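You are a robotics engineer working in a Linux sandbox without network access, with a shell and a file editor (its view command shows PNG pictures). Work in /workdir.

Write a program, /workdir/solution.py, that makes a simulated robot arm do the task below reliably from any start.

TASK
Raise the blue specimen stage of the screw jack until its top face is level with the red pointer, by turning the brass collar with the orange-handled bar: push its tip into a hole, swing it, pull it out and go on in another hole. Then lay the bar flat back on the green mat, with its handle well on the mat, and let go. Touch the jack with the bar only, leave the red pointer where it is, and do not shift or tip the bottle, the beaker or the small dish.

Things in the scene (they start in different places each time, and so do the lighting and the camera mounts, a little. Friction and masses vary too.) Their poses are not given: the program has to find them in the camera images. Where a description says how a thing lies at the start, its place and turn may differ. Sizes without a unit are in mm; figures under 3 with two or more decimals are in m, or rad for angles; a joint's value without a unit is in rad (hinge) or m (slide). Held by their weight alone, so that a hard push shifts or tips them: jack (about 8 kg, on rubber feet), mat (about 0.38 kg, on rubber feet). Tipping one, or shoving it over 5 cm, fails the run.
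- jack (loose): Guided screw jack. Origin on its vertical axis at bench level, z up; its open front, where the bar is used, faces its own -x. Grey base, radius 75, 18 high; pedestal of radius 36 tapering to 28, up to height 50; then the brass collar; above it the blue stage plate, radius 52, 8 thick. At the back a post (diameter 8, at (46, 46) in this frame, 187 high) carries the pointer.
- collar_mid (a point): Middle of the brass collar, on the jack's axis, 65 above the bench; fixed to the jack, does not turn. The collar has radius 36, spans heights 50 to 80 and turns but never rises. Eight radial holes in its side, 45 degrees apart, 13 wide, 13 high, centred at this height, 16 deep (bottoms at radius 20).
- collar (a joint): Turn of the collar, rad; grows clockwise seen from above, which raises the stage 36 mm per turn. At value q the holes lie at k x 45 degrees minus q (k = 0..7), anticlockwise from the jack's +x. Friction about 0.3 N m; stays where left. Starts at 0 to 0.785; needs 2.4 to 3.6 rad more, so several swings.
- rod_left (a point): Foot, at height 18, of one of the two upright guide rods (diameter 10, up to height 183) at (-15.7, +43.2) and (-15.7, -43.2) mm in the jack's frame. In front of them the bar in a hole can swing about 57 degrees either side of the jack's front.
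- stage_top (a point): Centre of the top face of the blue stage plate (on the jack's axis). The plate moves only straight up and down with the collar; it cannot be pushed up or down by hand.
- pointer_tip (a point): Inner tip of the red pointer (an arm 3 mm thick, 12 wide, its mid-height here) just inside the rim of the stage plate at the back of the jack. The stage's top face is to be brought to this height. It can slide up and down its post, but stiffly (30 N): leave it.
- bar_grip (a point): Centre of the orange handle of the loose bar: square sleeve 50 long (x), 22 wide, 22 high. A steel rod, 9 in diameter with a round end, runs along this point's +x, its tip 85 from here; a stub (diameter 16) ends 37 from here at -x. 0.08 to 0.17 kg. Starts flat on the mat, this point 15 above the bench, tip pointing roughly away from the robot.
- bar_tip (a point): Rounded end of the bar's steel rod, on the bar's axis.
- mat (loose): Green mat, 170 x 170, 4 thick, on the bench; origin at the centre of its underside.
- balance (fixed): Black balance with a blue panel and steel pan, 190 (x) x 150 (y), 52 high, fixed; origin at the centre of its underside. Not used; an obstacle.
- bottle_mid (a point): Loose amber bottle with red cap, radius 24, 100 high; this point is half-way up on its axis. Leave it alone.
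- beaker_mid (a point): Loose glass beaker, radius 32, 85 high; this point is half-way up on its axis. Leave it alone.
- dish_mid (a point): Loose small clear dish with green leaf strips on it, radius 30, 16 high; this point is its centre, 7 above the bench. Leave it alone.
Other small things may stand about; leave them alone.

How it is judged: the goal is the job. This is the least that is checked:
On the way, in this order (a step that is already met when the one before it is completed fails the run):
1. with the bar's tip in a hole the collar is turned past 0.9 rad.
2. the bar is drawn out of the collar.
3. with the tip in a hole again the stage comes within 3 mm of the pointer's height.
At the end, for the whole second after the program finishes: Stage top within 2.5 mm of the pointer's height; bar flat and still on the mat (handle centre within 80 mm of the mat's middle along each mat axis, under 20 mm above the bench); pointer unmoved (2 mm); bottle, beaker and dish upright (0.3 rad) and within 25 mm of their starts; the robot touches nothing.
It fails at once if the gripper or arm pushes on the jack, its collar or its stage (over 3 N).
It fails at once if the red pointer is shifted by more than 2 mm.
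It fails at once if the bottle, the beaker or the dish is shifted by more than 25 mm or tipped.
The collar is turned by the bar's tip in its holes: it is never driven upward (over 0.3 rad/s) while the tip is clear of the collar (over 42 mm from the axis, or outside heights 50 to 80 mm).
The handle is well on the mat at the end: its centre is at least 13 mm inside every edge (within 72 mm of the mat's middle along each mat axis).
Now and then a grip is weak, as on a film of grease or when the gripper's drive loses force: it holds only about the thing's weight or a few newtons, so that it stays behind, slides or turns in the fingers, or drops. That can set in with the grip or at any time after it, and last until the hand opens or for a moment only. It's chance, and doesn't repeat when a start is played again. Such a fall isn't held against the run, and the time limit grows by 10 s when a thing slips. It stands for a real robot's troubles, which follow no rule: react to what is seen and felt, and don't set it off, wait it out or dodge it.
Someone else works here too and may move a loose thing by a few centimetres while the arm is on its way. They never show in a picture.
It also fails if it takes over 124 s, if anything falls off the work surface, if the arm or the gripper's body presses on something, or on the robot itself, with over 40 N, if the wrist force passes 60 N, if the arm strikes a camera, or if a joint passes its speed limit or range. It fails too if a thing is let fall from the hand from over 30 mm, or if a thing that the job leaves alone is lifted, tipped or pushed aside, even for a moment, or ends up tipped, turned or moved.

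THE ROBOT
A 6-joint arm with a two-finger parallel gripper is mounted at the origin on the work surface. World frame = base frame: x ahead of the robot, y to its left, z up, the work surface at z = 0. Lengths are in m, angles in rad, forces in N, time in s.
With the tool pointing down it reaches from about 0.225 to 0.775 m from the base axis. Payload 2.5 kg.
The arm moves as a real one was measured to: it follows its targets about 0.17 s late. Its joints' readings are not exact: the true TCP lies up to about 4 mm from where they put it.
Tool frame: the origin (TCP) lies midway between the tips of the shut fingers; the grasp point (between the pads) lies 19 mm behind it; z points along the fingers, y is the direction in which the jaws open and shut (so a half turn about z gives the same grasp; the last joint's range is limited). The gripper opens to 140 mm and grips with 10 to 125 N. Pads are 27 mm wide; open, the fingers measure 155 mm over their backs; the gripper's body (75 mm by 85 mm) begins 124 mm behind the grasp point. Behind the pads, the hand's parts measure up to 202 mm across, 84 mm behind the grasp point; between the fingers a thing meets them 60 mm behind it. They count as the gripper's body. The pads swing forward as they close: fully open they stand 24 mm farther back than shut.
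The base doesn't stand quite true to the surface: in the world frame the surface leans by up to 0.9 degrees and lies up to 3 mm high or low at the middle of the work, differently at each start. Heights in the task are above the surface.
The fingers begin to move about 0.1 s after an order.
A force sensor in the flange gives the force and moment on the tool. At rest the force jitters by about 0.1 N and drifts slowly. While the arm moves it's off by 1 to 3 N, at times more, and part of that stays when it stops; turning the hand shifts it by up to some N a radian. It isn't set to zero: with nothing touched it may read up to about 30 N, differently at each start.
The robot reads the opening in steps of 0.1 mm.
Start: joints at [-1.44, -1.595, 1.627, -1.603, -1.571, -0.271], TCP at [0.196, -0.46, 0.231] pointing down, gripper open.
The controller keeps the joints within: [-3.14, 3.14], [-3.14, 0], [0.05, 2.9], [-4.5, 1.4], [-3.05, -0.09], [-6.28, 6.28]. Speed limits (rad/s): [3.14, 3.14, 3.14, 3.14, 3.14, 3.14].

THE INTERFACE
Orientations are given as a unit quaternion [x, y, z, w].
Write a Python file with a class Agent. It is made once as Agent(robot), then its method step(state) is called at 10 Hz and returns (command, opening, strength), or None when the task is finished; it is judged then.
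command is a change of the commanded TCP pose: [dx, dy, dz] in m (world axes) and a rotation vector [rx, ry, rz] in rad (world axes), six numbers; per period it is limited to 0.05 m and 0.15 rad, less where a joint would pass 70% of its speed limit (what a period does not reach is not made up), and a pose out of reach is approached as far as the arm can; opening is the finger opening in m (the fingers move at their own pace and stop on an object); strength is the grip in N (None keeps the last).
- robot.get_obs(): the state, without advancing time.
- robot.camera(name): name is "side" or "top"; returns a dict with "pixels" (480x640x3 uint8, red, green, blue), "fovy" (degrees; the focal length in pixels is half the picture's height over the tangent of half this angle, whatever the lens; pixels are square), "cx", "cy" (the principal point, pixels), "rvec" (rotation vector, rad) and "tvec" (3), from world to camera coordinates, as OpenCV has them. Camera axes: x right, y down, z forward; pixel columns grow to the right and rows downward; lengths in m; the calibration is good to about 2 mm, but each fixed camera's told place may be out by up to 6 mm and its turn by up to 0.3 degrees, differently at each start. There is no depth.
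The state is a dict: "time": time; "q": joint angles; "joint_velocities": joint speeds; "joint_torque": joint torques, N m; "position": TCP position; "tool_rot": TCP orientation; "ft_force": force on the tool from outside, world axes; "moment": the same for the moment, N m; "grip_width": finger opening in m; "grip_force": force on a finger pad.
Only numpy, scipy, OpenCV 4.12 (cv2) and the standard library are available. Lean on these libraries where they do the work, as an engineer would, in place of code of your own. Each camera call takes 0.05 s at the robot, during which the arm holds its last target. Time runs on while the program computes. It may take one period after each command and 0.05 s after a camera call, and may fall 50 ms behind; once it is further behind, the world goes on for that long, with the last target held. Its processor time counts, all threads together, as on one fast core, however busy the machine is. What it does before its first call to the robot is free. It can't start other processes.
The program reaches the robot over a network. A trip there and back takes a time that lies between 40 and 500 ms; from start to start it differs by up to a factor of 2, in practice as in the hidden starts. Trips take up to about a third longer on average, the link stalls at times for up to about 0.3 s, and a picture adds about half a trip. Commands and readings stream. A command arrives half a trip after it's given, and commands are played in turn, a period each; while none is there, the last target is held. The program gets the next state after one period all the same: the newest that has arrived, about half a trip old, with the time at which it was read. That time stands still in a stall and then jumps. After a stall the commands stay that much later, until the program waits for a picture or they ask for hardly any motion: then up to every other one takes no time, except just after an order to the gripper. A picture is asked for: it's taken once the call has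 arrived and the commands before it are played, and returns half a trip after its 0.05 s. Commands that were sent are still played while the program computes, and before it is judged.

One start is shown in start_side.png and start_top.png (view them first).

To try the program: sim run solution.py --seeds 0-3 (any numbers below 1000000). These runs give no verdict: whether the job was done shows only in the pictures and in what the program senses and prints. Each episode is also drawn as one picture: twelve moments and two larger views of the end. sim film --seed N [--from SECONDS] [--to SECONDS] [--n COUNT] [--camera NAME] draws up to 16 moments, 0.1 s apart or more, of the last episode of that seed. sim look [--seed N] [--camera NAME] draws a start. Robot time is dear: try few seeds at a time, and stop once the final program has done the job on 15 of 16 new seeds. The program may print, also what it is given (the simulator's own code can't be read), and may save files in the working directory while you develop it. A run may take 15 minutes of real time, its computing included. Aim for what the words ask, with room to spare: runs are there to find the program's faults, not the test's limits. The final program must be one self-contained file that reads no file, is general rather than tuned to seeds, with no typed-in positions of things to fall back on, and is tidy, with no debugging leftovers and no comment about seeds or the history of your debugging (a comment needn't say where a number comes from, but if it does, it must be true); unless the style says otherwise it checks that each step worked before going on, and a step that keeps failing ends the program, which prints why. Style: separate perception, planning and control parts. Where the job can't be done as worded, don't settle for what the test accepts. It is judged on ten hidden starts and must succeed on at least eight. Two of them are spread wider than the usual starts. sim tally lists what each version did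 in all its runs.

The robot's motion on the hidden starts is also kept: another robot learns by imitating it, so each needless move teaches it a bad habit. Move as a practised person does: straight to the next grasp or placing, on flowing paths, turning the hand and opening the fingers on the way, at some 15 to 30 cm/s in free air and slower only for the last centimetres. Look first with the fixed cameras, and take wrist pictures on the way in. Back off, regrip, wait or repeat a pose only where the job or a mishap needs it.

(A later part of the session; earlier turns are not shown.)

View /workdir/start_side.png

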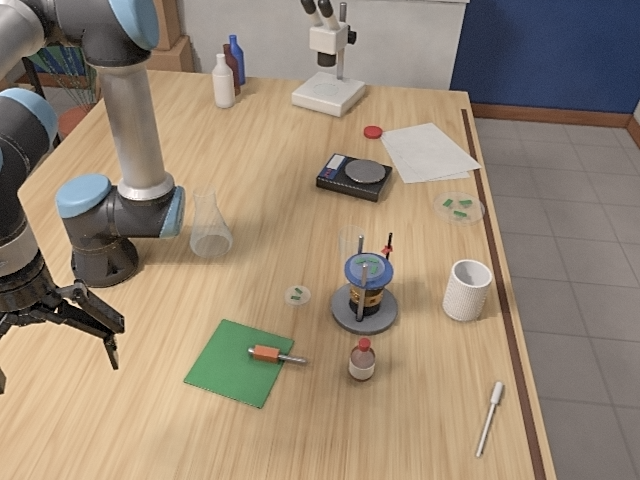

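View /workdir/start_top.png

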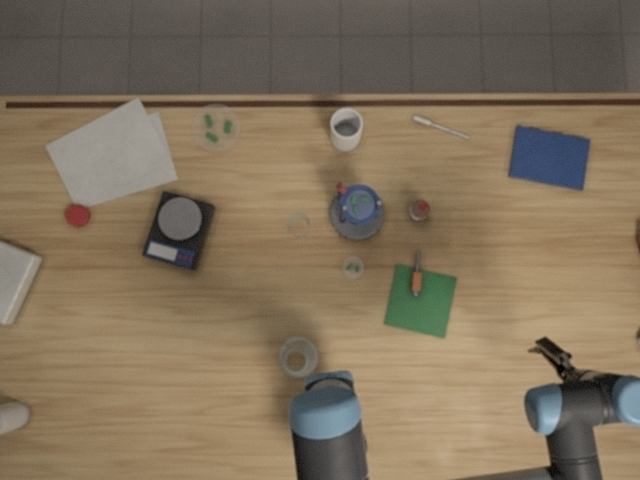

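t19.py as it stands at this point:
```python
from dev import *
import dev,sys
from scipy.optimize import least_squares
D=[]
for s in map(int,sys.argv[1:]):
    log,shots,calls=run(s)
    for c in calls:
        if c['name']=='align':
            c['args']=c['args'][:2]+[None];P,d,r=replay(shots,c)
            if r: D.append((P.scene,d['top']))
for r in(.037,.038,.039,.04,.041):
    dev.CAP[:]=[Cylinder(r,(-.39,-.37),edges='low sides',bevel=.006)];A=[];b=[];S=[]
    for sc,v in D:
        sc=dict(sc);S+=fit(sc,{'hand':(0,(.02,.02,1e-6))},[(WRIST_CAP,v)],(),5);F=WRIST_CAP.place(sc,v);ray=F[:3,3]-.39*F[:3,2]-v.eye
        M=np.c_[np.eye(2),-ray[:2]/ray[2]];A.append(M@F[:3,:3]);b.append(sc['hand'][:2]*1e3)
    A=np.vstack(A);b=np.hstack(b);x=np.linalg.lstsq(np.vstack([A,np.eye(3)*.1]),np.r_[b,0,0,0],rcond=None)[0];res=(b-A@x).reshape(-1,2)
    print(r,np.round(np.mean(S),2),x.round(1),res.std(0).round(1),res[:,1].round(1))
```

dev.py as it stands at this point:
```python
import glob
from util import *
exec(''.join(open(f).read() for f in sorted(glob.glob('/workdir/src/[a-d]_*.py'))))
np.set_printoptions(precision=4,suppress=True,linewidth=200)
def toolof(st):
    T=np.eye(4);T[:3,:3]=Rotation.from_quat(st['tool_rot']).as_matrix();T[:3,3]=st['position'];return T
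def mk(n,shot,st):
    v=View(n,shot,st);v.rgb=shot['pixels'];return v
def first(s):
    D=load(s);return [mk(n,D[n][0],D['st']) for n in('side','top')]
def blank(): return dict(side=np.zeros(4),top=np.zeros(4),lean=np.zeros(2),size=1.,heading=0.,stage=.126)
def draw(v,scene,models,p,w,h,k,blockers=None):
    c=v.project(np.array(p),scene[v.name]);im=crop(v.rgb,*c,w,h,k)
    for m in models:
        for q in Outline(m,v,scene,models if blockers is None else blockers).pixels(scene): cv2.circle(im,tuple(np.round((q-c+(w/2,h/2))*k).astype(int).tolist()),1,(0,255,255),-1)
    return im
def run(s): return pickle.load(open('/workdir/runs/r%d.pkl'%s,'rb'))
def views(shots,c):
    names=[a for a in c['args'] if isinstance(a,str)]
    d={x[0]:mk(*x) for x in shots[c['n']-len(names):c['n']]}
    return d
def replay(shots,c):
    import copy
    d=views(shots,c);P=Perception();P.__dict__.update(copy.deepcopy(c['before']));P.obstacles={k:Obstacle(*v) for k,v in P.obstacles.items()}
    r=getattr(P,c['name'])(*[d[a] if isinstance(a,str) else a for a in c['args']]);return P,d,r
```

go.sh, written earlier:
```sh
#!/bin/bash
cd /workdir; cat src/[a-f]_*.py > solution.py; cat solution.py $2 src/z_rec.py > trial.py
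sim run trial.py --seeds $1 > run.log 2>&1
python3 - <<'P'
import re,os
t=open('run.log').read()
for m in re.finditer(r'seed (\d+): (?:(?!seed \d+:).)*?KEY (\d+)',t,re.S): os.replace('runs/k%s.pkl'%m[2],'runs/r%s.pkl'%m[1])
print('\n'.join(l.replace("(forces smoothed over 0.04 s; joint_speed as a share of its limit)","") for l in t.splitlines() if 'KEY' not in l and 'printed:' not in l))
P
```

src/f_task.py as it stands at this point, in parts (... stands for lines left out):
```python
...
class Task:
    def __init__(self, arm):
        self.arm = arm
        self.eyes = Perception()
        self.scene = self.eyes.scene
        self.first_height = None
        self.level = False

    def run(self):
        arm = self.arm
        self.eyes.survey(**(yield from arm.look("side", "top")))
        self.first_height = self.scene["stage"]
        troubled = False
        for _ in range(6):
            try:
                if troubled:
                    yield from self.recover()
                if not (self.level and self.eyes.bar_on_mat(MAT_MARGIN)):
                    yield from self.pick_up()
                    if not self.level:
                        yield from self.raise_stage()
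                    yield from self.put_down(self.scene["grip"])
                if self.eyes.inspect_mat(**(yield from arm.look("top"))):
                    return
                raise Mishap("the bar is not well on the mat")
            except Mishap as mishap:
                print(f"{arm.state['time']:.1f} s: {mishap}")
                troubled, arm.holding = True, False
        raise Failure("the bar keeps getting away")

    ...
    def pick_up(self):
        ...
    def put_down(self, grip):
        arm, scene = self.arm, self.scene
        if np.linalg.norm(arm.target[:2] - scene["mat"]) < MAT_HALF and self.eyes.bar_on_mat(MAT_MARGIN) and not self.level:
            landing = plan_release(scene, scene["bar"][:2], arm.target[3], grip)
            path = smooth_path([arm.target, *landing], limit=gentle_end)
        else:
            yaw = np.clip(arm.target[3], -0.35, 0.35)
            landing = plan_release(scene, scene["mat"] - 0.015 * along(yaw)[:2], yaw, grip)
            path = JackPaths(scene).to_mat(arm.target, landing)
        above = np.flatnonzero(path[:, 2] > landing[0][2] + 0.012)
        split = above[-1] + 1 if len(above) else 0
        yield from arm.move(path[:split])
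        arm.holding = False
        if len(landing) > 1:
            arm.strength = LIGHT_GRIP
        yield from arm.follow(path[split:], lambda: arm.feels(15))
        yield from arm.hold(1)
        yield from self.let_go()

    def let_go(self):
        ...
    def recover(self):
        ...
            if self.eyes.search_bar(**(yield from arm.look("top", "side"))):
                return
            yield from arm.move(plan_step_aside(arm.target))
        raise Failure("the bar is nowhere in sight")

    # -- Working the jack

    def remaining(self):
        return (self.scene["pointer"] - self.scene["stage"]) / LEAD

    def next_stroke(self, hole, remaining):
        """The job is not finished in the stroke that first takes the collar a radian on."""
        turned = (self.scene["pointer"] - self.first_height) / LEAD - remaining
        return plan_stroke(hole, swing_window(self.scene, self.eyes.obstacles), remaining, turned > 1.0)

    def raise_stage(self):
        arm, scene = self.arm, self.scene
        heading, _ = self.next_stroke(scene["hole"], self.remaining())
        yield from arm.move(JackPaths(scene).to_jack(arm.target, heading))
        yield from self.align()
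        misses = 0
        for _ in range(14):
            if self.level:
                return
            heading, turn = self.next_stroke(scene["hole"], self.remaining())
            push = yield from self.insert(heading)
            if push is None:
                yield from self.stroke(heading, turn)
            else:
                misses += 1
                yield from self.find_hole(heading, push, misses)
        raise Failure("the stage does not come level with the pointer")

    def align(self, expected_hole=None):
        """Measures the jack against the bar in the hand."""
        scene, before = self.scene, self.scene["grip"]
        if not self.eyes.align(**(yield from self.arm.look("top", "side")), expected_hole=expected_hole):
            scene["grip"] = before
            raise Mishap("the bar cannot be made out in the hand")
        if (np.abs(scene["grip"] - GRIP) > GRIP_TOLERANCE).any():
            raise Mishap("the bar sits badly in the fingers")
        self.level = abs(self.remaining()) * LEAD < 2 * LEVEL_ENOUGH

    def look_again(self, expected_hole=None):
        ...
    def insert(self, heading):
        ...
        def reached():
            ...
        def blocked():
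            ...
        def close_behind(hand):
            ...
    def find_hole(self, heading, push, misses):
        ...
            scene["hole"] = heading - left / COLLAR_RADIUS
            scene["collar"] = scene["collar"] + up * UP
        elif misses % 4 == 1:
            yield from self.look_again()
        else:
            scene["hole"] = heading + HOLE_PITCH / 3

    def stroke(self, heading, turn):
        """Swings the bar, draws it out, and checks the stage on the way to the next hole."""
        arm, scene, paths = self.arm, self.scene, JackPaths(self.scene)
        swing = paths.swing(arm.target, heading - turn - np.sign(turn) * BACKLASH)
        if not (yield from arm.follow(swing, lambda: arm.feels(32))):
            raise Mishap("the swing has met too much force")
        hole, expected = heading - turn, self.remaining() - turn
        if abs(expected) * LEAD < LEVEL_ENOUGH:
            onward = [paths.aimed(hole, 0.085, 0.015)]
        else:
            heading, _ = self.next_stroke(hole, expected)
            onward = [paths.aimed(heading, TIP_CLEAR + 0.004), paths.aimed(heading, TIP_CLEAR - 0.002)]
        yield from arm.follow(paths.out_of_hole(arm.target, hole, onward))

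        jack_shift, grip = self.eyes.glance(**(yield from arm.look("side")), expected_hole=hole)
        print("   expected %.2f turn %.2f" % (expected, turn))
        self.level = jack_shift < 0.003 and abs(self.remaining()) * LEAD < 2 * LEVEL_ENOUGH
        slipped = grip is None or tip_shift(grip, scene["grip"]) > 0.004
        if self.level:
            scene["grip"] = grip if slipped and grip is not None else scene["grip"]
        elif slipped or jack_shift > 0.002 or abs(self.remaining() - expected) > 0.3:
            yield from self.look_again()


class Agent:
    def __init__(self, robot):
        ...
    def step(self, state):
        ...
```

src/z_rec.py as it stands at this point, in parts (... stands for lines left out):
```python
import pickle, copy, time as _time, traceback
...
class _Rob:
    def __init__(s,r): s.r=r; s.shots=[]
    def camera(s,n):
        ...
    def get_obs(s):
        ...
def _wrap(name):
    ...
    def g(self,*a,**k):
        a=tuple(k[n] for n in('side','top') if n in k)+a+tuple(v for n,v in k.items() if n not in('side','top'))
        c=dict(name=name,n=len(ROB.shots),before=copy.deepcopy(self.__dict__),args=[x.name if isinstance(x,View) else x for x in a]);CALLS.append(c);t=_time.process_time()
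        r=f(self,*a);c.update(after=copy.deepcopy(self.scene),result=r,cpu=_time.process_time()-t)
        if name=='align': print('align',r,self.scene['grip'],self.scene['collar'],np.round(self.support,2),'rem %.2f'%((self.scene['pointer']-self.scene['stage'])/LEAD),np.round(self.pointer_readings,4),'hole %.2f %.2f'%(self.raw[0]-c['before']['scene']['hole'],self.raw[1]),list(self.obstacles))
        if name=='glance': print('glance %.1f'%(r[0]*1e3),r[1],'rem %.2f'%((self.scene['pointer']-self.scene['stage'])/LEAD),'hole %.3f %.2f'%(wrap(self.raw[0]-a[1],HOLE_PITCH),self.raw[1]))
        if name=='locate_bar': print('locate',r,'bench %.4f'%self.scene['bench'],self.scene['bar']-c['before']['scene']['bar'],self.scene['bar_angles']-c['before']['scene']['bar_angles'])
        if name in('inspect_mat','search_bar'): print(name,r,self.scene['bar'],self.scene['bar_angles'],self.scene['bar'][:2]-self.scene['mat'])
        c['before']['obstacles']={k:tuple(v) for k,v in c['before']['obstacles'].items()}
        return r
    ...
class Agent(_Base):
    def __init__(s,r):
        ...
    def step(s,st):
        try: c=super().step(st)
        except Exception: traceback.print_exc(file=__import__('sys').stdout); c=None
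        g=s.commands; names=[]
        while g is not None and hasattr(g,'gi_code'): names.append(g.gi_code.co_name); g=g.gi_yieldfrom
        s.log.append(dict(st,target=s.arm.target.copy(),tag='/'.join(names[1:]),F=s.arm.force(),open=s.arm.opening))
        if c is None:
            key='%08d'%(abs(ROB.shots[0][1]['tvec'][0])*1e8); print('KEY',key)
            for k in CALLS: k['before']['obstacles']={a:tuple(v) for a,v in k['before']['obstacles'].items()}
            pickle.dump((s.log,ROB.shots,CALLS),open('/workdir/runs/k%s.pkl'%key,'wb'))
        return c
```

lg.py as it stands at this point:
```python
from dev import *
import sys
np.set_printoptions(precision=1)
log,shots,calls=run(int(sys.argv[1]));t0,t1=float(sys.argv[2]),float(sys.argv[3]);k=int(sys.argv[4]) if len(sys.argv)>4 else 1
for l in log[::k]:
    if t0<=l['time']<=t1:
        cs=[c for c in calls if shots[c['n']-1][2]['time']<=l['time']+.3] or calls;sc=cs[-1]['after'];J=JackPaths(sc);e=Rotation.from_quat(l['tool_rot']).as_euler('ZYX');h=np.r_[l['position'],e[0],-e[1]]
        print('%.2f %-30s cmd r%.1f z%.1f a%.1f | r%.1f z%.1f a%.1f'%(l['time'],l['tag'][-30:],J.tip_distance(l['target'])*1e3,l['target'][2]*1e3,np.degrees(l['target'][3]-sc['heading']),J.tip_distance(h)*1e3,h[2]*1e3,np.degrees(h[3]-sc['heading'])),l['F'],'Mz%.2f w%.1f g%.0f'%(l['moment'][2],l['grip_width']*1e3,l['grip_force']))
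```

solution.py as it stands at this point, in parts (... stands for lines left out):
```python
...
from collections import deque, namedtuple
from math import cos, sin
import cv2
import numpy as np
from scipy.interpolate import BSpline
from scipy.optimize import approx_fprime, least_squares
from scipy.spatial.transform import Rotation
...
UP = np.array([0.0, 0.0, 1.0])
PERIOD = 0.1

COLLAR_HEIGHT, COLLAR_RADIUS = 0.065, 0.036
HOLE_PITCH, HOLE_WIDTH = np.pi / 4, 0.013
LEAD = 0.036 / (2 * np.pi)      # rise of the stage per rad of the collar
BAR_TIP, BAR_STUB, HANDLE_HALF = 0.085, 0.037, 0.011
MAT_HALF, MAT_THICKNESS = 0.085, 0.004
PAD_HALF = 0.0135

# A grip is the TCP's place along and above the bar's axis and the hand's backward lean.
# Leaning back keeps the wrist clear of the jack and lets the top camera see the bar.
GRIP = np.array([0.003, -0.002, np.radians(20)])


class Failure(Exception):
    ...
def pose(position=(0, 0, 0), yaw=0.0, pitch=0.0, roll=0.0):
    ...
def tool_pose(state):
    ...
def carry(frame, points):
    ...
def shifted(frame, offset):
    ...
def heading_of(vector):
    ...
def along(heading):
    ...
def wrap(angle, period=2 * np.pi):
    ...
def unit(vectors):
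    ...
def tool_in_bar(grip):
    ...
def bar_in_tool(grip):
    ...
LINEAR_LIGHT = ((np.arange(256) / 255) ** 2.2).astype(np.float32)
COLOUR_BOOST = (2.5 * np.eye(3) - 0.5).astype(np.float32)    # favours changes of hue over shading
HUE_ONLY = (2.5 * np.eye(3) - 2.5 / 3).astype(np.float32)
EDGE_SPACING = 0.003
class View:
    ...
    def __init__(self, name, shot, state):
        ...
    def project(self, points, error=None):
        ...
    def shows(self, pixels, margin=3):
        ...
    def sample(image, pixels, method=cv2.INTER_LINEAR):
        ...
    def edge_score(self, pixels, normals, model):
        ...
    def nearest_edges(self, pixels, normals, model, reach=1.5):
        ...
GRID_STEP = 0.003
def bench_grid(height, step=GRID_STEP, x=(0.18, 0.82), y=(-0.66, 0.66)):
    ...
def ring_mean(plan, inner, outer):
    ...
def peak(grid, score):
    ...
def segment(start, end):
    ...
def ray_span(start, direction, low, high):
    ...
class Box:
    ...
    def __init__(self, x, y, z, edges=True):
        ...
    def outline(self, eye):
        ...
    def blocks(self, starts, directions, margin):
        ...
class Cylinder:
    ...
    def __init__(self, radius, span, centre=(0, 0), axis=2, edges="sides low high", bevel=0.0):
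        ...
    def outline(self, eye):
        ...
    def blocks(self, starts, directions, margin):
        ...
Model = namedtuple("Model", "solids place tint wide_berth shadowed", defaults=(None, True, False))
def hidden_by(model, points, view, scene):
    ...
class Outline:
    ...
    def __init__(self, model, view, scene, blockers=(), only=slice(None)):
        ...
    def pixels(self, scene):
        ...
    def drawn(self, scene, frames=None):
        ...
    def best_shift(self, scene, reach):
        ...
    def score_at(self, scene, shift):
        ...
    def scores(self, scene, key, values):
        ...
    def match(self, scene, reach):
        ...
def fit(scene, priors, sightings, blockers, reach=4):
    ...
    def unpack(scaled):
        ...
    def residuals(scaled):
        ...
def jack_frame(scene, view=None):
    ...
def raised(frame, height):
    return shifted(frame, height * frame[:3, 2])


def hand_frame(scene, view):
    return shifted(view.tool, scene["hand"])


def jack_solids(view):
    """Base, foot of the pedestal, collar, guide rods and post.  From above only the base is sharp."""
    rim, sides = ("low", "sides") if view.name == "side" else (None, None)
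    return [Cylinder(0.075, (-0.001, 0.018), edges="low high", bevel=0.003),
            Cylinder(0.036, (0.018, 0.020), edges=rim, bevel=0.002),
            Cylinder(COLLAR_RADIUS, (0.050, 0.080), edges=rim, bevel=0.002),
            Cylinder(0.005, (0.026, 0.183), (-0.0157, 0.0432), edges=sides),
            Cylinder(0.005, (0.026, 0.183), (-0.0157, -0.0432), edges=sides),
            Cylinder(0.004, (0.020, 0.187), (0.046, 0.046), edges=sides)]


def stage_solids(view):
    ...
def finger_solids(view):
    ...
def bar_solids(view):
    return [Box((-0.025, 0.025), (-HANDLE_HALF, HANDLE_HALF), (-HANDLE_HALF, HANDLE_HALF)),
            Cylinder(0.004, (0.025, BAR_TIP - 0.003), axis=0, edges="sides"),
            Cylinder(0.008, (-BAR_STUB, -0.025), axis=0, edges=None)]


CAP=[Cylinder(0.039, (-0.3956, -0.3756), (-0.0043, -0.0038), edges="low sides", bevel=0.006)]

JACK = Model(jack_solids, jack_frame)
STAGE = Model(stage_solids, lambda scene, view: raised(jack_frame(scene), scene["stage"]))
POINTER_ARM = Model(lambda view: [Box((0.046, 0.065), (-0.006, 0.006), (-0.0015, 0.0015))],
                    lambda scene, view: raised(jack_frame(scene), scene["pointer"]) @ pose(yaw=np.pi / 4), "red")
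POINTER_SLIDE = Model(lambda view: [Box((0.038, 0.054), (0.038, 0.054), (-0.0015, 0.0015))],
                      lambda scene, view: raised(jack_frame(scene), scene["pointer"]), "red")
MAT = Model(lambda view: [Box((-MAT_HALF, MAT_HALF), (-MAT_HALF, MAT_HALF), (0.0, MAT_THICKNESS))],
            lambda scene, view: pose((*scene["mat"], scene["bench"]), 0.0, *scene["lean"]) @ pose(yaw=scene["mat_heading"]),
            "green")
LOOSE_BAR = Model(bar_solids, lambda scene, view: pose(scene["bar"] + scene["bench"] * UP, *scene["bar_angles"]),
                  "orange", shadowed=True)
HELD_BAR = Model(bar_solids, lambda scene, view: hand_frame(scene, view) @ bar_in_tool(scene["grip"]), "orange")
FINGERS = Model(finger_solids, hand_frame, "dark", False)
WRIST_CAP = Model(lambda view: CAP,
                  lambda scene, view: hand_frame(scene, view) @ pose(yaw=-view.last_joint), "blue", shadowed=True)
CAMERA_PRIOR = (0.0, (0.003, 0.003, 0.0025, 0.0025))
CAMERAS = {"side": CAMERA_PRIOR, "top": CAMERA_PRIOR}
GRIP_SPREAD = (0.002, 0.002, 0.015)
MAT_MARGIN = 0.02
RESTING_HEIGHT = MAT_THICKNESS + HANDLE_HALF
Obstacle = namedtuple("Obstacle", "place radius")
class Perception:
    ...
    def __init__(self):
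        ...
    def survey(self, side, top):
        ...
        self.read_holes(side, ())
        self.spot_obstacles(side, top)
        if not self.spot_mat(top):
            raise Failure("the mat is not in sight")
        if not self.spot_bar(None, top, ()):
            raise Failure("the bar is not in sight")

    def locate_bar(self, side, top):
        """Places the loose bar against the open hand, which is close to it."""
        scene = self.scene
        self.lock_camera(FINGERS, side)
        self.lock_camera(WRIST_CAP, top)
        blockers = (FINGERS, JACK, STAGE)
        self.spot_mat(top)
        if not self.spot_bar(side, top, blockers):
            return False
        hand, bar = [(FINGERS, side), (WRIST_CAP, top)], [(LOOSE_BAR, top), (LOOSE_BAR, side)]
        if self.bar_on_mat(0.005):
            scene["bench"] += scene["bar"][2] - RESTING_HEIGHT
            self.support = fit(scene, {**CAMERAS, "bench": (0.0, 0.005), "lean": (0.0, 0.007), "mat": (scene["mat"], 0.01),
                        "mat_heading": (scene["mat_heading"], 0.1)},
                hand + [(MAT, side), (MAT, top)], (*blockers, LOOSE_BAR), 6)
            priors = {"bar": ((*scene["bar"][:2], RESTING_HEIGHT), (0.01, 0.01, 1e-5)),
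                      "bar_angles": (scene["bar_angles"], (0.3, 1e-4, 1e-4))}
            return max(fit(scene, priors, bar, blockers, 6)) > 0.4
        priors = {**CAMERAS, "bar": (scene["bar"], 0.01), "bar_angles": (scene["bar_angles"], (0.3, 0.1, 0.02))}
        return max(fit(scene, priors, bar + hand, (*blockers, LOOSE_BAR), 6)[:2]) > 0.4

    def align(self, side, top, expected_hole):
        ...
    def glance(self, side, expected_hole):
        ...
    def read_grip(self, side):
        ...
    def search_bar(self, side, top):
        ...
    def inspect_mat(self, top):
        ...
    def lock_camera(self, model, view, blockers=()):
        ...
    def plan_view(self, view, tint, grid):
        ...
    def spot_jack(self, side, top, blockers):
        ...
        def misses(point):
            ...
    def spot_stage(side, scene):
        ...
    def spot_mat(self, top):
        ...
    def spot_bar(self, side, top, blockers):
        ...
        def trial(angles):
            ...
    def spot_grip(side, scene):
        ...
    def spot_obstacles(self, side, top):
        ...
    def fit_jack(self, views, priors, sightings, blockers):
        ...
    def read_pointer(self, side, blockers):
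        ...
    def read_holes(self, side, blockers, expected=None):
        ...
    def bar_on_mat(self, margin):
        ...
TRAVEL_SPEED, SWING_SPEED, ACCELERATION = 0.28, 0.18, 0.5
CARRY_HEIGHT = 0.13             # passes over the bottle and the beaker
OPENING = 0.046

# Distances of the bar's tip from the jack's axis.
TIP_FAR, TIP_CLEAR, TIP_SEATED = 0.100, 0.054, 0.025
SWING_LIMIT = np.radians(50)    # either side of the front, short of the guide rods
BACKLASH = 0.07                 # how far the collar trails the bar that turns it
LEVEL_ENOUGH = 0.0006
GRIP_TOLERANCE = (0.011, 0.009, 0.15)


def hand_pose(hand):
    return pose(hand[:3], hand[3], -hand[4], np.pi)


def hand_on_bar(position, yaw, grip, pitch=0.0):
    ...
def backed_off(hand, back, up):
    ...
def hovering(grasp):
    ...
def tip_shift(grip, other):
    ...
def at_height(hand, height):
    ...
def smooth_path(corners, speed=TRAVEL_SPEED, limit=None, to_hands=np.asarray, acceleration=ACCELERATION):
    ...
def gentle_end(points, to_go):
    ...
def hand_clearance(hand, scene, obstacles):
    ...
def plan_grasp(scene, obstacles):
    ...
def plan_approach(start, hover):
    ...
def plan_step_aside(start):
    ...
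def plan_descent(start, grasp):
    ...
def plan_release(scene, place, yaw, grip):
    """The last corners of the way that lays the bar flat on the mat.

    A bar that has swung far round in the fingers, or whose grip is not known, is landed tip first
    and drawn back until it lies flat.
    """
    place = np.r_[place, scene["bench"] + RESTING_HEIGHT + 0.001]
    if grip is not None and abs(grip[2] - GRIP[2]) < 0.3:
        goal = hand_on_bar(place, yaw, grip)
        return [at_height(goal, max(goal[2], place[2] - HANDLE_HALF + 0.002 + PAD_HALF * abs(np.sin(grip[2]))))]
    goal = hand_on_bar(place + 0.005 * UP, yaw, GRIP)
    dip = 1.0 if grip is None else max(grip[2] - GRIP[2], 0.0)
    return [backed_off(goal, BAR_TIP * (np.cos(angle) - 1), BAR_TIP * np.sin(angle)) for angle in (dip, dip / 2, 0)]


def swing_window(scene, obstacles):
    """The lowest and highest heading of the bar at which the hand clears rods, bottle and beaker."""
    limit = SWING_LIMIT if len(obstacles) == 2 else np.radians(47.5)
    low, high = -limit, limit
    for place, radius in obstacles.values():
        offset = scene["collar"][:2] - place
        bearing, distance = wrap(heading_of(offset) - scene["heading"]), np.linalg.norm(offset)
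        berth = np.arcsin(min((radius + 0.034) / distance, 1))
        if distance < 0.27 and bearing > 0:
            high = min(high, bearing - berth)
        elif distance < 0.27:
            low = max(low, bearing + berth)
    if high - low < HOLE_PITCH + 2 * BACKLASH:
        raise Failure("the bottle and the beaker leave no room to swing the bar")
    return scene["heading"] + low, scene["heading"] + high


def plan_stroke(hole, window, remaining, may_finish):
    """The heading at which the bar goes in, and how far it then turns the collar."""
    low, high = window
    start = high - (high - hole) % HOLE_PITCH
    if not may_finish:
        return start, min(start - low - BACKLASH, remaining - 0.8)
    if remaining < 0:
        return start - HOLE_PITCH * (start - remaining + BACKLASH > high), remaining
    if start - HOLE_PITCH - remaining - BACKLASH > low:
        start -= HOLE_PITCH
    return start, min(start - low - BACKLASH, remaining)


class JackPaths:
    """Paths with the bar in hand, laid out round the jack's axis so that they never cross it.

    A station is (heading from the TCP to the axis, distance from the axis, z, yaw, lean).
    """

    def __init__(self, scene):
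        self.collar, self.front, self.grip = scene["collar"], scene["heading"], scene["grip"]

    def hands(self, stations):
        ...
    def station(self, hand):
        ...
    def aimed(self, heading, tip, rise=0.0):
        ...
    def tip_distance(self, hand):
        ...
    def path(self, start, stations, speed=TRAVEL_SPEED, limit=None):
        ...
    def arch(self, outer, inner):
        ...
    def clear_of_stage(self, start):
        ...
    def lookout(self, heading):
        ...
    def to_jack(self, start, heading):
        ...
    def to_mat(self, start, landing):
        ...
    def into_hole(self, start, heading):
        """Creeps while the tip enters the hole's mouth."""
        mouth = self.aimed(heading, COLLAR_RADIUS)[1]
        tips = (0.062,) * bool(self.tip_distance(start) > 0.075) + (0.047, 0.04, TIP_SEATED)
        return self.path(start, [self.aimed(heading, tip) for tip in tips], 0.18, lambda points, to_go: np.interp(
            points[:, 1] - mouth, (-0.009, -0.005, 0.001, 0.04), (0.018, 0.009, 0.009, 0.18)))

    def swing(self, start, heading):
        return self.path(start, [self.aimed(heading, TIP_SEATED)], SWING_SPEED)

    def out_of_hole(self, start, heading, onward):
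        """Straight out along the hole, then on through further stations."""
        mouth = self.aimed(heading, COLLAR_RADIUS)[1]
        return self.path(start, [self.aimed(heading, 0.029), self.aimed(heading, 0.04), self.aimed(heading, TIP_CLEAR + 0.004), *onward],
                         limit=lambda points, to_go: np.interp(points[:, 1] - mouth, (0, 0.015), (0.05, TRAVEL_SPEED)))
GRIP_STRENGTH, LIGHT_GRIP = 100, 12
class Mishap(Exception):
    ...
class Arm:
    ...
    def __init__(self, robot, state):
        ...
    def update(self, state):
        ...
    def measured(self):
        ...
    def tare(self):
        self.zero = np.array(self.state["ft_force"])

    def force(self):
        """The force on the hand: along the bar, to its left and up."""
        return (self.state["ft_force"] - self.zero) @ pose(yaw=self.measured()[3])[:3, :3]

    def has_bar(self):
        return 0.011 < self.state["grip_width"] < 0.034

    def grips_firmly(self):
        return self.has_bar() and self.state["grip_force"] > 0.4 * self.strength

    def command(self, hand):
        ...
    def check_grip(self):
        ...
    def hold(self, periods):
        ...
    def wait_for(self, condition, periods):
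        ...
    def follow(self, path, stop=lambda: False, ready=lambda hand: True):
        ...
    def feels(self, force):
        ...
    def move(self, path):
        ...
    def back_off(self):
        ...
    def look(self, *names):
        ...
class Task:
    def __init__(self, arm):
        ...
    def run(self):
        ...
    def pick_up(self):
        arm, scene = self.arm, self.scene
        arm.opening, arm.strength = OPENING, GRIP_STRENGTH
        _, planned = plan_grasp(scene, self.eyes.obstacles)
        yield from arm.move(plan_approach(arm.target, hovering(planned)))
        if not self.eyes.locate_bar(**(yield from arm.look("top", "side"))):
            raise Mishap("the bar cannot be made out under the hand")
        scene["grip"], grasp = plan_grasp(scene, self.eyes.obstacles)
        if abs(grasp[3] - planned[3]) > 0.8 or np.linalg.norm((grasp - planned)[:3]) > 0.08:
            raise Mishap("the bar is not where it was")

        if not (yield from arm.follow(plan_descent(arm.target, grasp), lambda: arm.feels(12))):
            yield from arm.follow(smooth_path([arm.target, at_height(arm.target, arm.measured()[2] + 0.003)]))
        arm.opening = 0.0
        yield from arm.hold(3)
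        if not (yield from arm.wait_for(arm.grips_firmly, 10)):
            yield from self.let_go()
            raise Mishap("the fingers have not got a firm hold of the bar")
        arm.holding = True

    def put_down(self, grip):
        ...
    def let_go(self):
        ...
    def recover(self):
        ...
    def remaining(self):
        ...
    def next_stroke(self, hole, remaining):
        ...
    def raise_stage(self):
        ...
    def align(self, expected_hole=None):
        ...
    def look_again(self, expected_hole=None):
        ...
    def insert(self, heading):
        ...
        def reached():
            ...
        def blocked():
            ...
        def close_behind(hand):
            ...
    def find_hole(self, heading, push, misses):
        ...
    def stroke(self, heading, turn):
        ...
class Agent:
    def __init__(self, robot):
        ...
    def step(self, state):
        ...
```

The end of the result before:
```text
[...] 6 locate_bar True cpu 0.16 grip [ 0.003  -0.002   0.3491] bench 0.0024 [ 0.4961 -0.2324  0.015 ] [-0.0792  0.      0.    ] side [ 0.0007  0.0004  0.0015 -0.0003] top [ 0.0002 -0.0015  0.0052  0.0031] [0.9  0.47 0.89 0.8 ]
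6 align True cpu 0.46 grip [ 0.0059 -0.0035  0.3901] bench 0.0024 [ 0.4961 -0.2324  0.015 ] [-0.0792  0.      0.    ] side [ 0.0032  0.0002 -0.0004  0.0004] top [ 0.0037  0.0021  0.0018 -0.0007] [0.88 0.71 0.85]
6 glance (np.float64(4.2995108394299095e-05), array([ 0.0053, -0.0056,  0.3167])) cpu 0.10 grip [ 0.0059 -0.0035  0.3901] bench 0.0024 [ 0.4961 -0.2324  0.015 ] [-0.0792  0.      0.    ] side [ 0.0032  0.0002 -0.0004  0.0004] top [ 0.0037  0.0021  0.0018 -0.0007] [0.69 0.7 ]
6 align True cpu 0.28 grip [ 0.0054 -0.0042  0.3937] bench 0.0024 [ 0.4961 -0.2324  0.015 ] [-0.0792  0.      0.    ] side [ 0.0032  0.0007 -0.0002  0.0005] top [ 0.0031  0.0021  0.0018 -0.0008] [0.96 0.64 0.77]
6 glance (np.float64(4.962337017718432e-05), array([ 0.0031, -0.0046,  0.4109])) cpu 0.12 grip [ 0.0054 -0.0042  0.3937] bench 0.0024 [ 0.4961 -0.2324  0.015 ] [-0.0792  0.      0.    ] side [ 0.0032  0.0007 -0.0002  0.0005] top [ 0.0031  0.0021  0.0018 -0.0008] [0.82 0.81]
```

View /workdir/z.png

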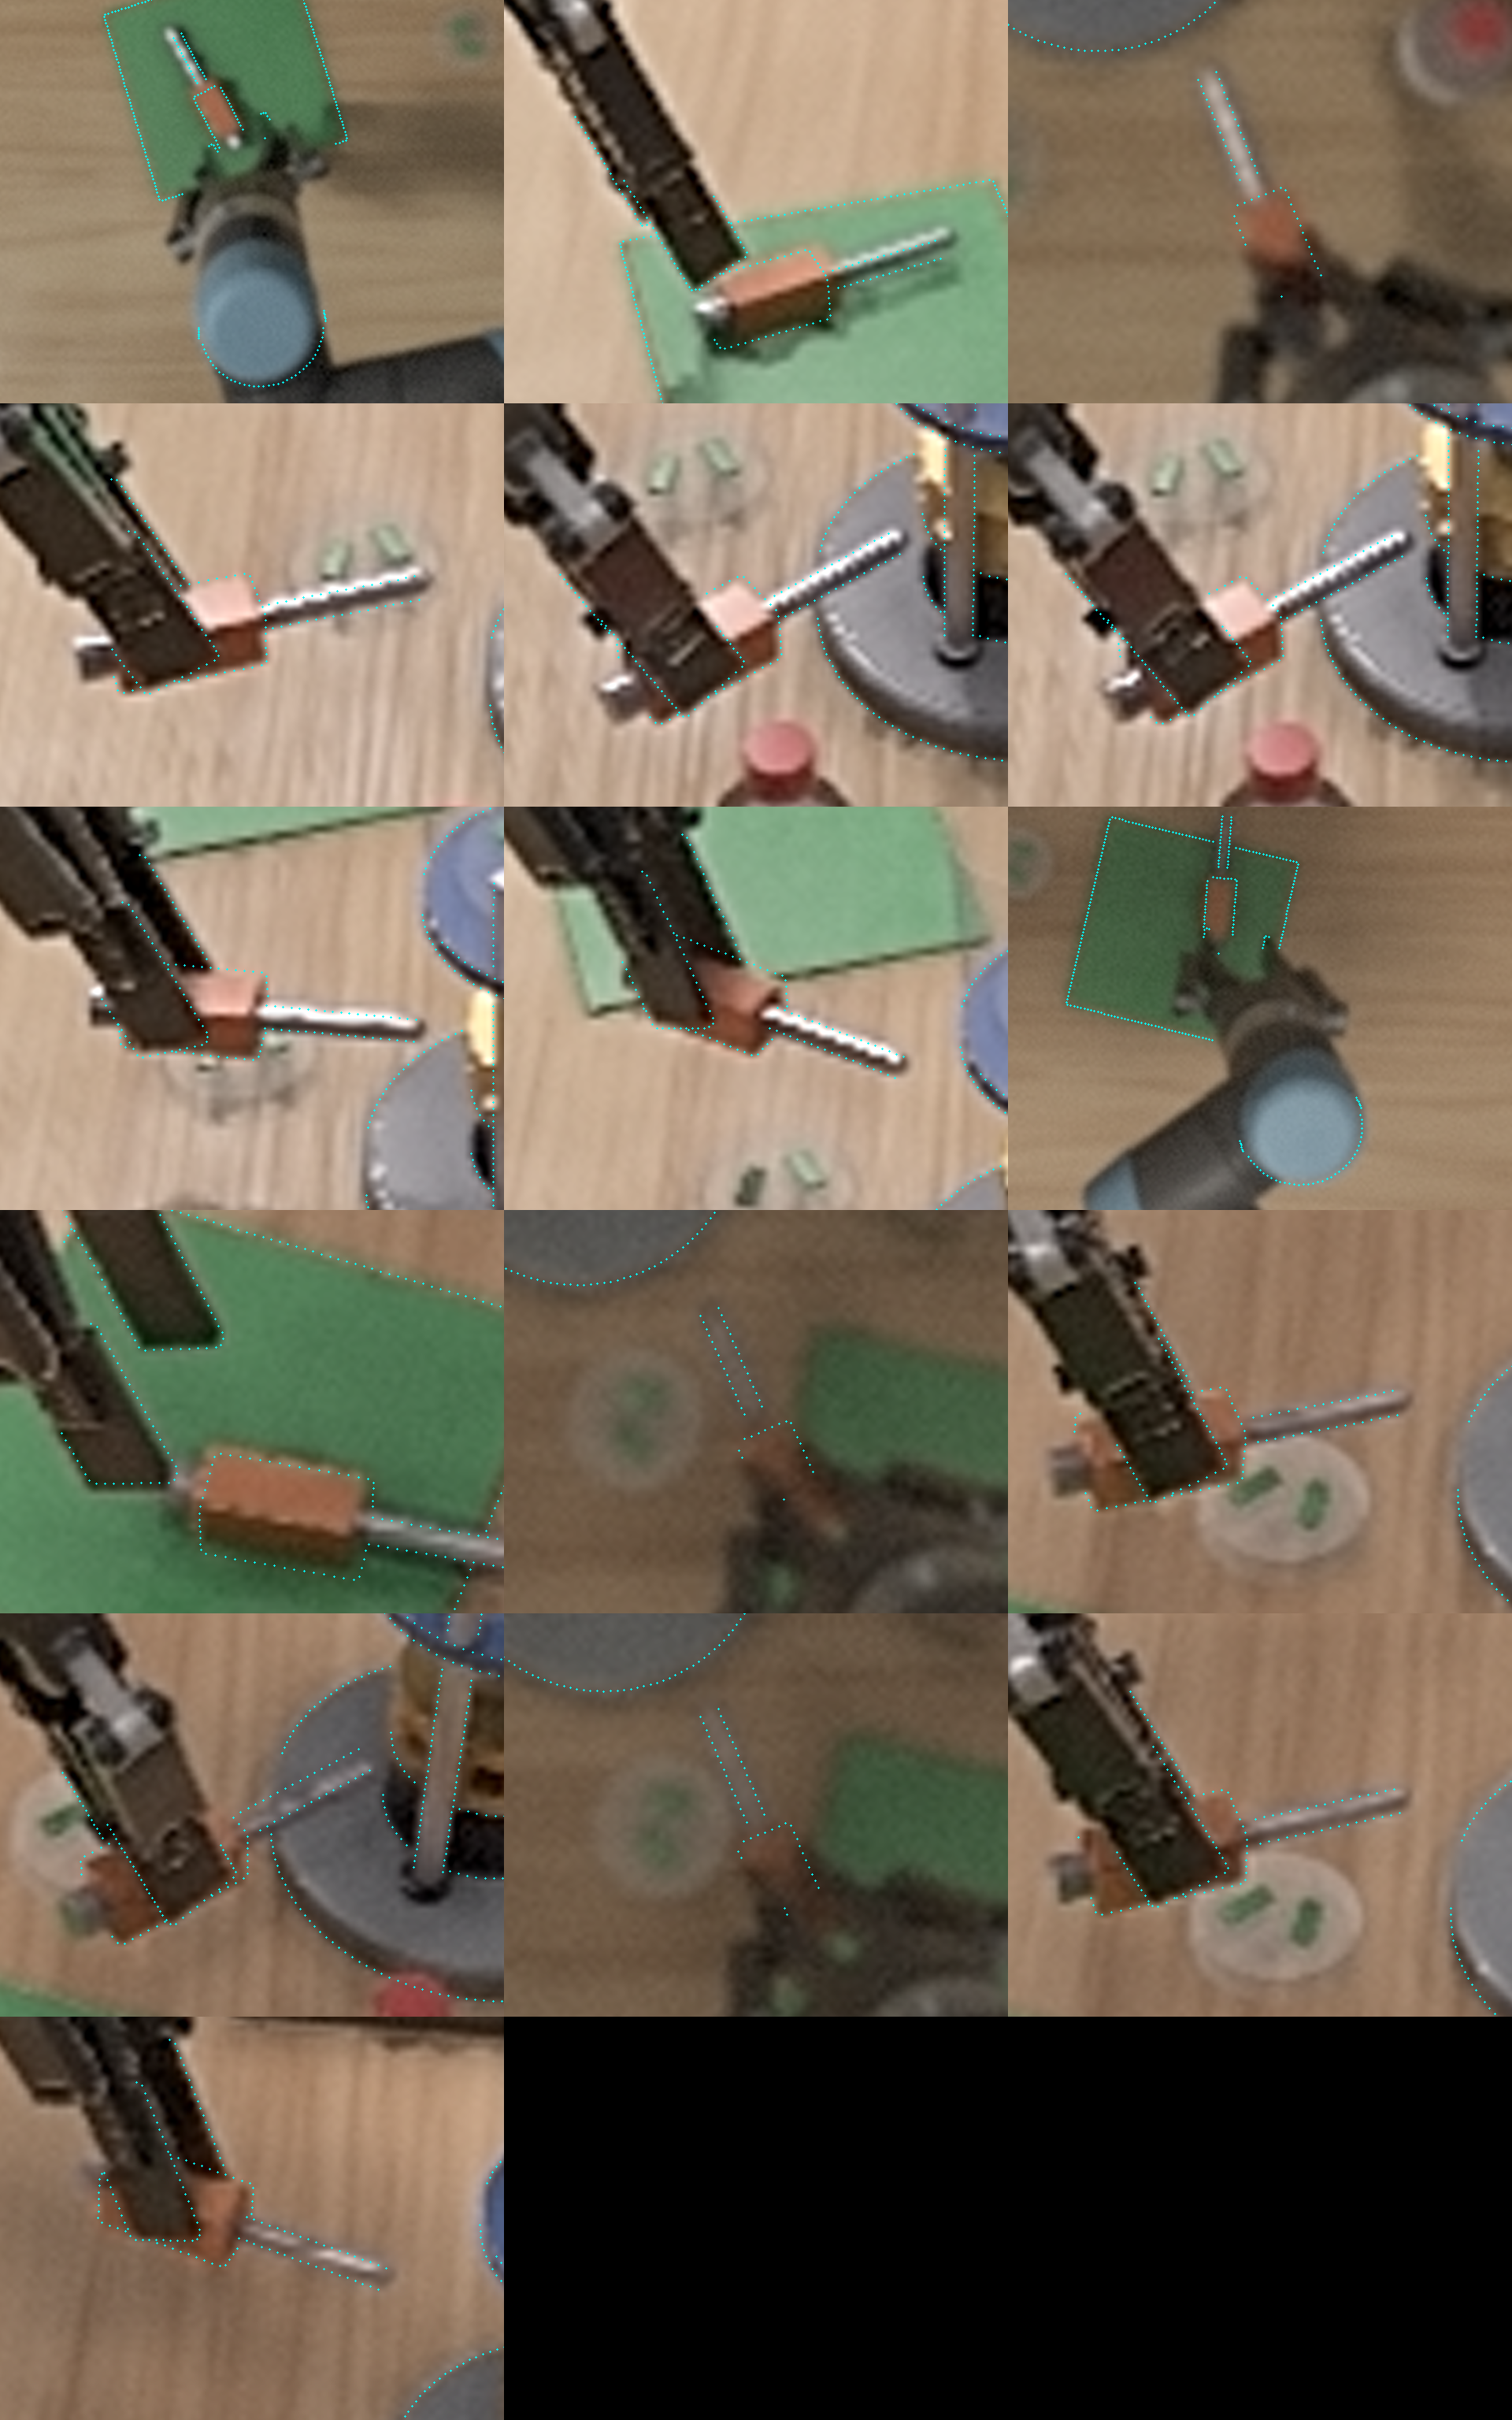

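```bash
cd /workdir && python3 t19.py 1 2 3 4 5 6 7; cat > t21.py <<'E'
from dev import *
import dev,sys
def go(seeds):
  out=[]
  for s in seeds:
    log,shots,calls=run(s)
    lb=[c for c in calls if c['name']=='locate_bar'][0];al=[c for c in calls if c['name']=='align']
    if not al: continue
    al=al[0];al['args']=al['args'][:2]+[None]
    g=[l for l in log if l['grip_force']>90][1]
    P,d,r=replay(shots,al);truth=toolof(g)@bar_in_tool(P.scene['grip'])
    Q,d,r=replay(shots,lb);sc=Q.scene;est=sc['bar']+sc['bench']*UP
    e=(est-truth[:3,3]);out.append(e*1e3)
    print(s,'bar y %.2f'%est[1],'err world',(e*1e3).round(1),'bench %.1f'%(sc['bench']*1e3),'Fz %.1f'%g['F'][2],P.scene['grip'])
  print(np.mean(out,0),np.std(out,0))
if __name__=='__main__':
  go(list(map(int,sys.argv[1:])))
E
python3 t21.py 1 2 3 4 5 6 7
```

```text
0.037 0.5 [-4.7 -3.9 -9.6] [1.4 0.6] [-0.4 -0.1 -0.9  1.4 -0.  -0.1 -0.6  0.1 -0.5]
0.038 0.59 [-4.7 -3.9 -6.6] [1.  0.9] [-0.6  0.1 -1.2  1.6  1.   0.2 -0.9 -0.4 -0.5]
0.039 0.61 [-4.5 -4.1 -4.6] [1.  0.8] [-0.1  0.  -1.3  1.5  1.1  0.2 -0.7 -0.2 -0.8]
0.04 0.56 [-4.7 -4.4 -2.5] [0.9 0.9] [-0.3  0.1 -1.5  1.6  1.2  0.3 -0.7 -0.1 -0.8]
0.041 0.55 [-4.8 -5.1 -0.7] [0.7 1.1] [-0.3  0.3 -1.8  1.8  1.2  0.6 -0.6 -0.5 -0.9]
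1 bar y -0.26 err world [-6.2  1.3  2.9] bench 6.4 Fz 26.6 [ 0.0087 -0.0083  0.42  ]
2 bar y 0.22 err world [-3.8 11.5 -6.8] bench -2.6 Fz 10.3 [ 0.0029 -0.0014  0.3665]
3 bar y -0.31 err world [-1.4  2.9  0.5] bench -5.3 Fz 8.9 [0.0052 0.0057 0.3644]
4 bar y 0.27 err world [ 1.3  3.6 -3.9] bench 0.5 Fz 7.5 [ 0.0007 -0.0029  0.3776]
5 bar y 0.28 err world [-7.2 -3.7 -3.8] bench 1.6 Fz 9.7 [-0.0043 -0.0054  0.4096]
6 bar y -0.23 err world [ 2.4  0.1 -2.3] bench 2.4 Fz 6.8 [ 0.0059 -0.0035  0.3901]
7 bar y -0.33 err world [-0.7  0.3 -3.9] bench -4.2 Fz 9.6 [ 0.0027 -0.0053  0.3575]
[-2.2474  2.2773 -2.4676] [3.3915 4.3499 2.9976]
```

```bash
cd /workdir && python3 - <<'E'
import re
def sub(f,a,b):
    t=open(f).read(); assert t.count(a)==1,(f,a,t.count(a)); open(f,'w').write(t.replace(a,b))
A,C,D,E_,F=['src/%s.py'%n for n in('a_head','c_models','d_plan','e_control','f_task')]
sub(A,"PAD_HALF = 0.0135\n","PAD_HALF, POINTER_HALF = 0.0135, 0.0015\n")
sub(C,'''lambda scene, view: pose((*scene["mat"], scene["bench"]), 0.0, *scene["lean"]) @ pose(yaw=scene["mat_heading"]),
            "green")''','''mat_frame, "green")''')
sub(C,'''def jack_solids(view):''','''def mat_frame(scene, view):
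    """The mat where its outline shows, which is 3 mm below where it lies."""
    return pose((*scene["mat"], scene["bench"] - 0.003), 0.0, *scene["lean"]) @ pose(yaw=scene["mat_heading"])


def jack_solids(view):''')
sub(D,'''BACKLASH = 0.07                 # how far the collar trails the bar that turns it
LEVEL_ENOUGH = 0.0006
''','''BACKLASH = 0.1                  # how far the collar trails the bar that turns it
LAST_TURN = 0.55                # the least turn that is left for the last stroke
OVERRUN = 0.25                  # how far the last stroke may go past where the pointer should be met
''')
t=open(D).read()
a=t.index('def swing_window');b=t.index('class JackPaths')
t=t[:a]+'''def swing_window(scene, obstacles):
    """The lowest and highest heading of the bar at which the hand clears rods, bottle and beaker.

    A side on which nothing was seen gets extra room, for the beaker is hard to see.
    """
    limits = {}
    for place, radius in obstacles.values():
        offset = scene["collar"][:2] - place
        bearing, distance = wrap(heading_of(offset) - scene["heading"]), np.linalg.norm(offset)
        if distance < 0.27:
            room = abs(bearing) - np.arcsin(min((radius + 0.034) / distance, 1))
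            limits[bearing > 0] = min(limits.get(bearing > 0, SWING_LIMIT), room)
    low, high = (limits.get(side, SWING_LIMIT - 0.04) for side in (False, True))
    if low + high < HOLE_PITCH + BACKLASH + 0.2:
        raise Failure("the bottle and the beaker leave no room to swing the bar")
    return scene["heading"] - low, scene["heading"] + high


Stroke = namedtuple("Stroke", "heading turn last")


def plan_stroke(hole, window, remaining, may_finish):
    """The heading at which the bar goes in, and how far it then turns the collar at most."""
    low, high = window
    start = high + 0.02 - (high + 0.02 - hole) % HOLE_PITCH
    reach = start - low - BACKLASH
    if not may_finish or (reach < remaining + OVERRUN / 2 and remaining > LAST_TURN + 0.1):
        return Stroke(start, min(reach, remaining - LAST_TURN), False)
    if reach - HOLE_PITCH > remaining + OVERRUN:
        start -= HOLE_PITCH
    return Stroke(start, min(reach, remaining + OVERRUN), True)


'''+t[b:]
open(D,'w').write(t)
sub(D,'''    def swing(self, start, heading):
        return self.path(start, [self.aimed(heading, TIP_SEATED)], SWING_SPEED)
''','''    def swing(self, start, heading, touch=-np.inf):
        """Slows to a creep before the heading at which the stage should touch the pointer."""
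        return self.path(start, [self.aimed(heading, TIP_SEATED)], SWING_SPEED,
                         lambda points, to_go: np.maximum(0.3 * (points[:, 0] - touch - 0.03), 0.027))
''')
sub(D,'RESTING_HEIGHT + 0.001]','RESTING_HEIGHT + 0.0015]')
sub(E_,'''        self.zero = np.array(self.state["ft_force"])
''','''        self.zero, self.zero_twist = np.array(self.state["ft_force"]), self.state["moment"][2]
''')
sub(E_,'''    def has_bar(self):''','''    def drag(self):
        """The force against a clockwise swing at the bar's tip.  The moment gives it with the least noise."""
        return (self.zero_twist - self.state["moment"][2]) / (BAR_TIP + 0.33 * sin(self.target[4]))

    def has_bar(self):''')
sub(F,'''        self.level = False

''','''        self.drags = deque([9.0], maxlen=12)
        self.touched = False

''')
t=open(F).read()
t=t.replace('self.level and','self.level() and').replace('not self.level:','not self.level():').replace('if self.level:\n                return','if self.level():\n                return')
a=t.index('    def remaining(self)');b=t.index('    def align(self')
t=t[:a]+'''    def remaining(self):
        """The turn that brings the stage up to the underside of the pointer, which overhangs it."""
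        return (self.scene["pointer"] - POINTER_HALF - self.scene["stage"]) / LEAD

    def level(self):
        return self.remaining() < (0.35 if self.touched else -0.15)

    def next_stroke(self):
        """The job is not finished in the stroke that first takes the collar a radian on."""
        scene = self.scene
        turned = (scene["stage"] - self.first_height) / LEAD
        return plan_stroke(scene["hole"], swing_window(scene, self.eyes.obstacles), self.remaining(), turned > 1.05)

    def raise_stage(self):
        arm = self.arm
        yield from arm.move(JackPaths(self.scene).to_jack(arm.target, self.next_stroke().heading))
        yield from self.align()
        misses = 0
        for _ in range(14):
            if self.level():
                return
            stroke = self.next_stroke()
            push = yield from self.insert(stroke.heading)
            if push is None:
                yield from self.swing(stroke)
                yield from self.withdraw()
            else:
                misses += 1
                yield from self.find_hole(stroke.heading, push, misses)
        raise Failure("the stage does not come level with the pointer")

'''+t[b:]
t=t.replace('''        self.level = abs(self.remaining()) * LEAD < 2 * LEVEL_ENOUGH

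    def look''','''
    def look''')
a=t.index('    def stroke(self');b=t.index('class Agent')
t=t[:a]+'''    def swing(self, stroke):
        """Turns the collar.  The last stroke ends when the drag rises as the stage touches the pointer."""
        arm, scene, remaining = self.arm, self.scene, self.remaining()
        start = stroke.heading - BACKLASH
        self.touched = False

        def turned():
            return max(wrap(start - arm.measured()[3]), 0.0)

        def stopped():
            if turned() > 0.1 and remaining - turned() > 0.3:
                self.drags.append(arm.drag())
            self.touched |= stroke.last and remaining - turned() < 0.5 and arm.drag() > np.median(self.drags) + 1.7
            return self.touched or arm.feels(32)

        def close_behind(hand):
            return not stroke.last or start - hand[3] < max(turned() + 0.1, 0.6 * remaining + 0.4 * turned())

        path = JackPaths(scene).swing(arm.target, start - stroke.turn, start - remaining if stroke.last else -np.inf)
        try:
            if (yield from arm.follow(path, stopped, close_behind)):
                yield from arm.wait_for(stopped, 6 * stroke.last)
            elif not self.touched:
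                raise Mishap("the swing has met too much force")
        finally:
            turn = turned() if self.touched else max(start - arm.target[3], 0.0)
            scene["stage"], scene["hole"] = scene["stage"] + turn * LEAD, stroke.heading - turn

    def withdraw(self):
        """Draws the bar out, and checks stage and grip on the way to the next hole."""
        arm, scene, paths = self.arm, self.scene, JackPaths(self.scene)
        hole, expected = scene["hole"], self.remaining()
        if self.level():
            onward = [paths.aimed(hole, 0.085, 0.015)]
        else:
            onward = [paths.aimed(self.next_stroke().heading, TIP_CLEAR + extra) for extra in (0.004, -0.002)]
        yield from arm.follow(paths.out_of_hole(arm.target, hole, onward))

        jack_shift, grip = self.eyes.glance(**(yield from arm.look("side")), expected_hole=hole)
        print("   expected %.2f touched %s drag %.1f" % (expected, self.touched, np.median(self.drags)))
        slipped = grip is None or tip_shift(grip, scene["grip"]) > 0.007
        if self.level():
            scene["grip"] = grip if slipped and grip is not None else scene["grip"]
        elif slipped or jack_shift > 0.002 or abs(self.remaining() - expected) > 0.3:
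            yield from self.look_again()


'''+t[b:]
open(F,'w').write(t)
t=open('src/z_rec.py').read().replace("(self.scene['pointer']-self.scene['stage'])/LEAD","(self.scene['pointer']-.0015-self.scene['stage'])/LEAD").replace("F=s.arm.force(),","F=s.arm.force(),drag=s.arm.drag(),");open('src/z_rec.py','w').write(t)
t=open('lg.py').read().replace("'Mz%.2f w","'D%.1f w").replace("l['moment'][2]","l.get('drag',0)");open('lg.py','w').write(t)
E
grep -n "level" src/f_task.py; ./go.sh 8-11
```

```text
23:                if not (self.level() and self.eyes.bar_on_mat(MAT_MARGIN)):
25:                    if not self.level():
60:        if np.linalg.norm(arm.target[:2] - scene["mat"]) < MAT_HALF and self.eyes.bar_on_mat(MAT_MARGIN) and not self.level():
109:    def level(self):
124:            if self.level():
134:        raise Failure("the stage does not come level with the pointer")
223:        if self.level():
232:        if self.level():
seed 8: ran (52.78 s, 2.28 s of it while the program computed)
  peaks : {'wrist_N': 14.71, 'joint_speed': 0.59}
    locate True bench 0.0062 [ 0.0082  0.0058 -0.    ] [-3.1528  0.      0.    ]
    5.5 s: the bar is not where it was
    search_bar True [ 0.5295 -0.3501  0.0179] [-2.5946  0.      0.    ] [-0.0338  0.0041]
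    locate True bench 0.0061 [ 0.0012 -0.0037 -0.0029] [3.1457 0.     0.    ]
    11.6 s: the bar is not where it was
    search_bar True [ 0.5285 -0.3495  0.015 ] [0.5462 0.     0.    ] [-0.0372  0.0082]
    locate True bench 0.0093 [-0.0032 -0.0043 -0.    ] [-0.0222  0.      0.    ]
    align True [-0.0008  0.0059  0.3915] [ 0.6818 -0.0861  0.064 ] [0.96 0.82 0.82] rem 2.85 [0.1466 0.1466] hole 0.00 2.00 ['bottle', 'beaker']
    glance 0.2 [-0.0002  0.0038  0.4143] rem 1.77 hole 0.068 1.77
       expected 1.78 touched False drag 10.2
    glance 0.2 [-0.0022  0.0069  0.3946] rem 0.57 hole 0.104 1.94
       expected 0.55 touched False drag 10.3
    glance 0.2 [-0.0034  0.0071  0.3773] rem -0.05 hole 0.104 1.43
       expected -0.17 touched True drag 10.3
    inspect_mat True [ 0.5456 -0.3494  0.015 ] [-0.1552  0.      0.    ] [-0.0162  0.0039]
seed 9: ran (40.16 s, 1.65 s of it while the program computed)
  peaks : {'wrist_N': 16.92, 'joint_speed': 0.61}
    locate True bench 0.0020 [ 0.0031  0.0026 -0.    ] [ 0.0345 -0.      0.    ]
    align True [ 0.0033 -0.0061  0.3686] [ 0.607 -0.107  0.067] [0.83 0.78 0.82] rem 2.72 [0.1474 0.1474] hole 0.01 1.21 ['bottle', 'beaker']
    glance 0.1 [ 0.0025 -0.0057  0.3738] rem 1.75 hole 0.110 0.86
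       expected 1.73 touched False drag 9.8
    glance 0.1 [ 0.006  -0.007   0.3957] rem 0.64 hole 0.113 1.29
       expected 0.55 touched False drag 9.6
    glance 0.1 [ 0.0032 -0.0057  0.3809] rem -0.12 hole 0.113 1.13
       expected -0.23 touched True drag 9.5
    inspect_mat True [ 0.4036 -0.4612  0.015 ] [-0.1458  0.      0.    ] [-0.0139 -0.0012]
seed 10: ran (37.55 s, 1.74 s of it while the program computed)
  peaks : {'wrist_N': 18.41, 'joint_speed': 0.68}
    locate True bench 0.0019 [ 0.0013  0.0078 -0.    ] [0.0189 0.     0.    ]
    align True [ 0.0006 -0.0054  0.384 ] [ 0.5724 -0.0523  0.0648] [0.92 0.25 0.77] rem 2.81 [0.1468 0.1472] hole 0.00 2.24 ['bottle', 'beaker']
    glance 0.1 [ 0.0018 -0.0038  0.3934] rem 1.63 hole -0.008 2.11
       expected 1.69 touched False drag 11.0
    glance 0.1 [ 0.0001 -0.0047  0.3899] rem 0.57 hole 0.003 1.96
       expected 0.55 touched False drag 11.4
    glance 0.0 [ 0.0004 -0.005   0.3856] rem 0.10 hole -0.000 2.15
       expected 0.08 touched True drag 11.0
    inspect_mat True [ 0.4417 -0.4144  0.015 ] [-0.2022  0.      0.    ] [-0.0137  0.0065]
seed 11: ran (40.96 s, 1.97 s of it while the program computed)
  peaks : {'wrist_N': 14.61, 'joint_speed': 0.6}
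    locate True bench -0.0020 [0.0031 0.014  0.    ] [-0.0093 -0.     -0.    ]
    align True [ 0.0041 -0.0029  0.3679] [ 0.6637 -0.0063  0.0659] [0.86 0.19 0.79] rem 3.34 [0.1483 0.1477] hole 0.00 2.03 ['bottle', 'beaker']
    glance 0.2 [ 0.0052 -0.0018  0.3737] rem 1.85 hole 0.027 2.10
       expected 1.91 touched False drag 10.2
    glance 0.2 [ 0.003  -0.0042  0.3496] rem 0.59 hole 0.023 2.12
       expected 0.55 touched False drag 10.0
    glance 0.1 [ 0.0049 -0.0039  0.3371] rem 0.06 hole 0.041 1.81
       expected -0.00 touched True drag 10.0
    inspect_mat True [0.4351 0.2415 0.015 ] [-0.3339  0.      0.    ] [-0.0126  0.0071]
seed 8 drawn, picture: /workdir/pics/film_29_8.png
seed 9 drawn, picture: /workdir/pics/film_29_9.png
seed 10 drawn, picture: /workdir/pics/film_29_10.png
seed 11 drawn, picture: /workdir/pics/film_29_11.png
4 run
```

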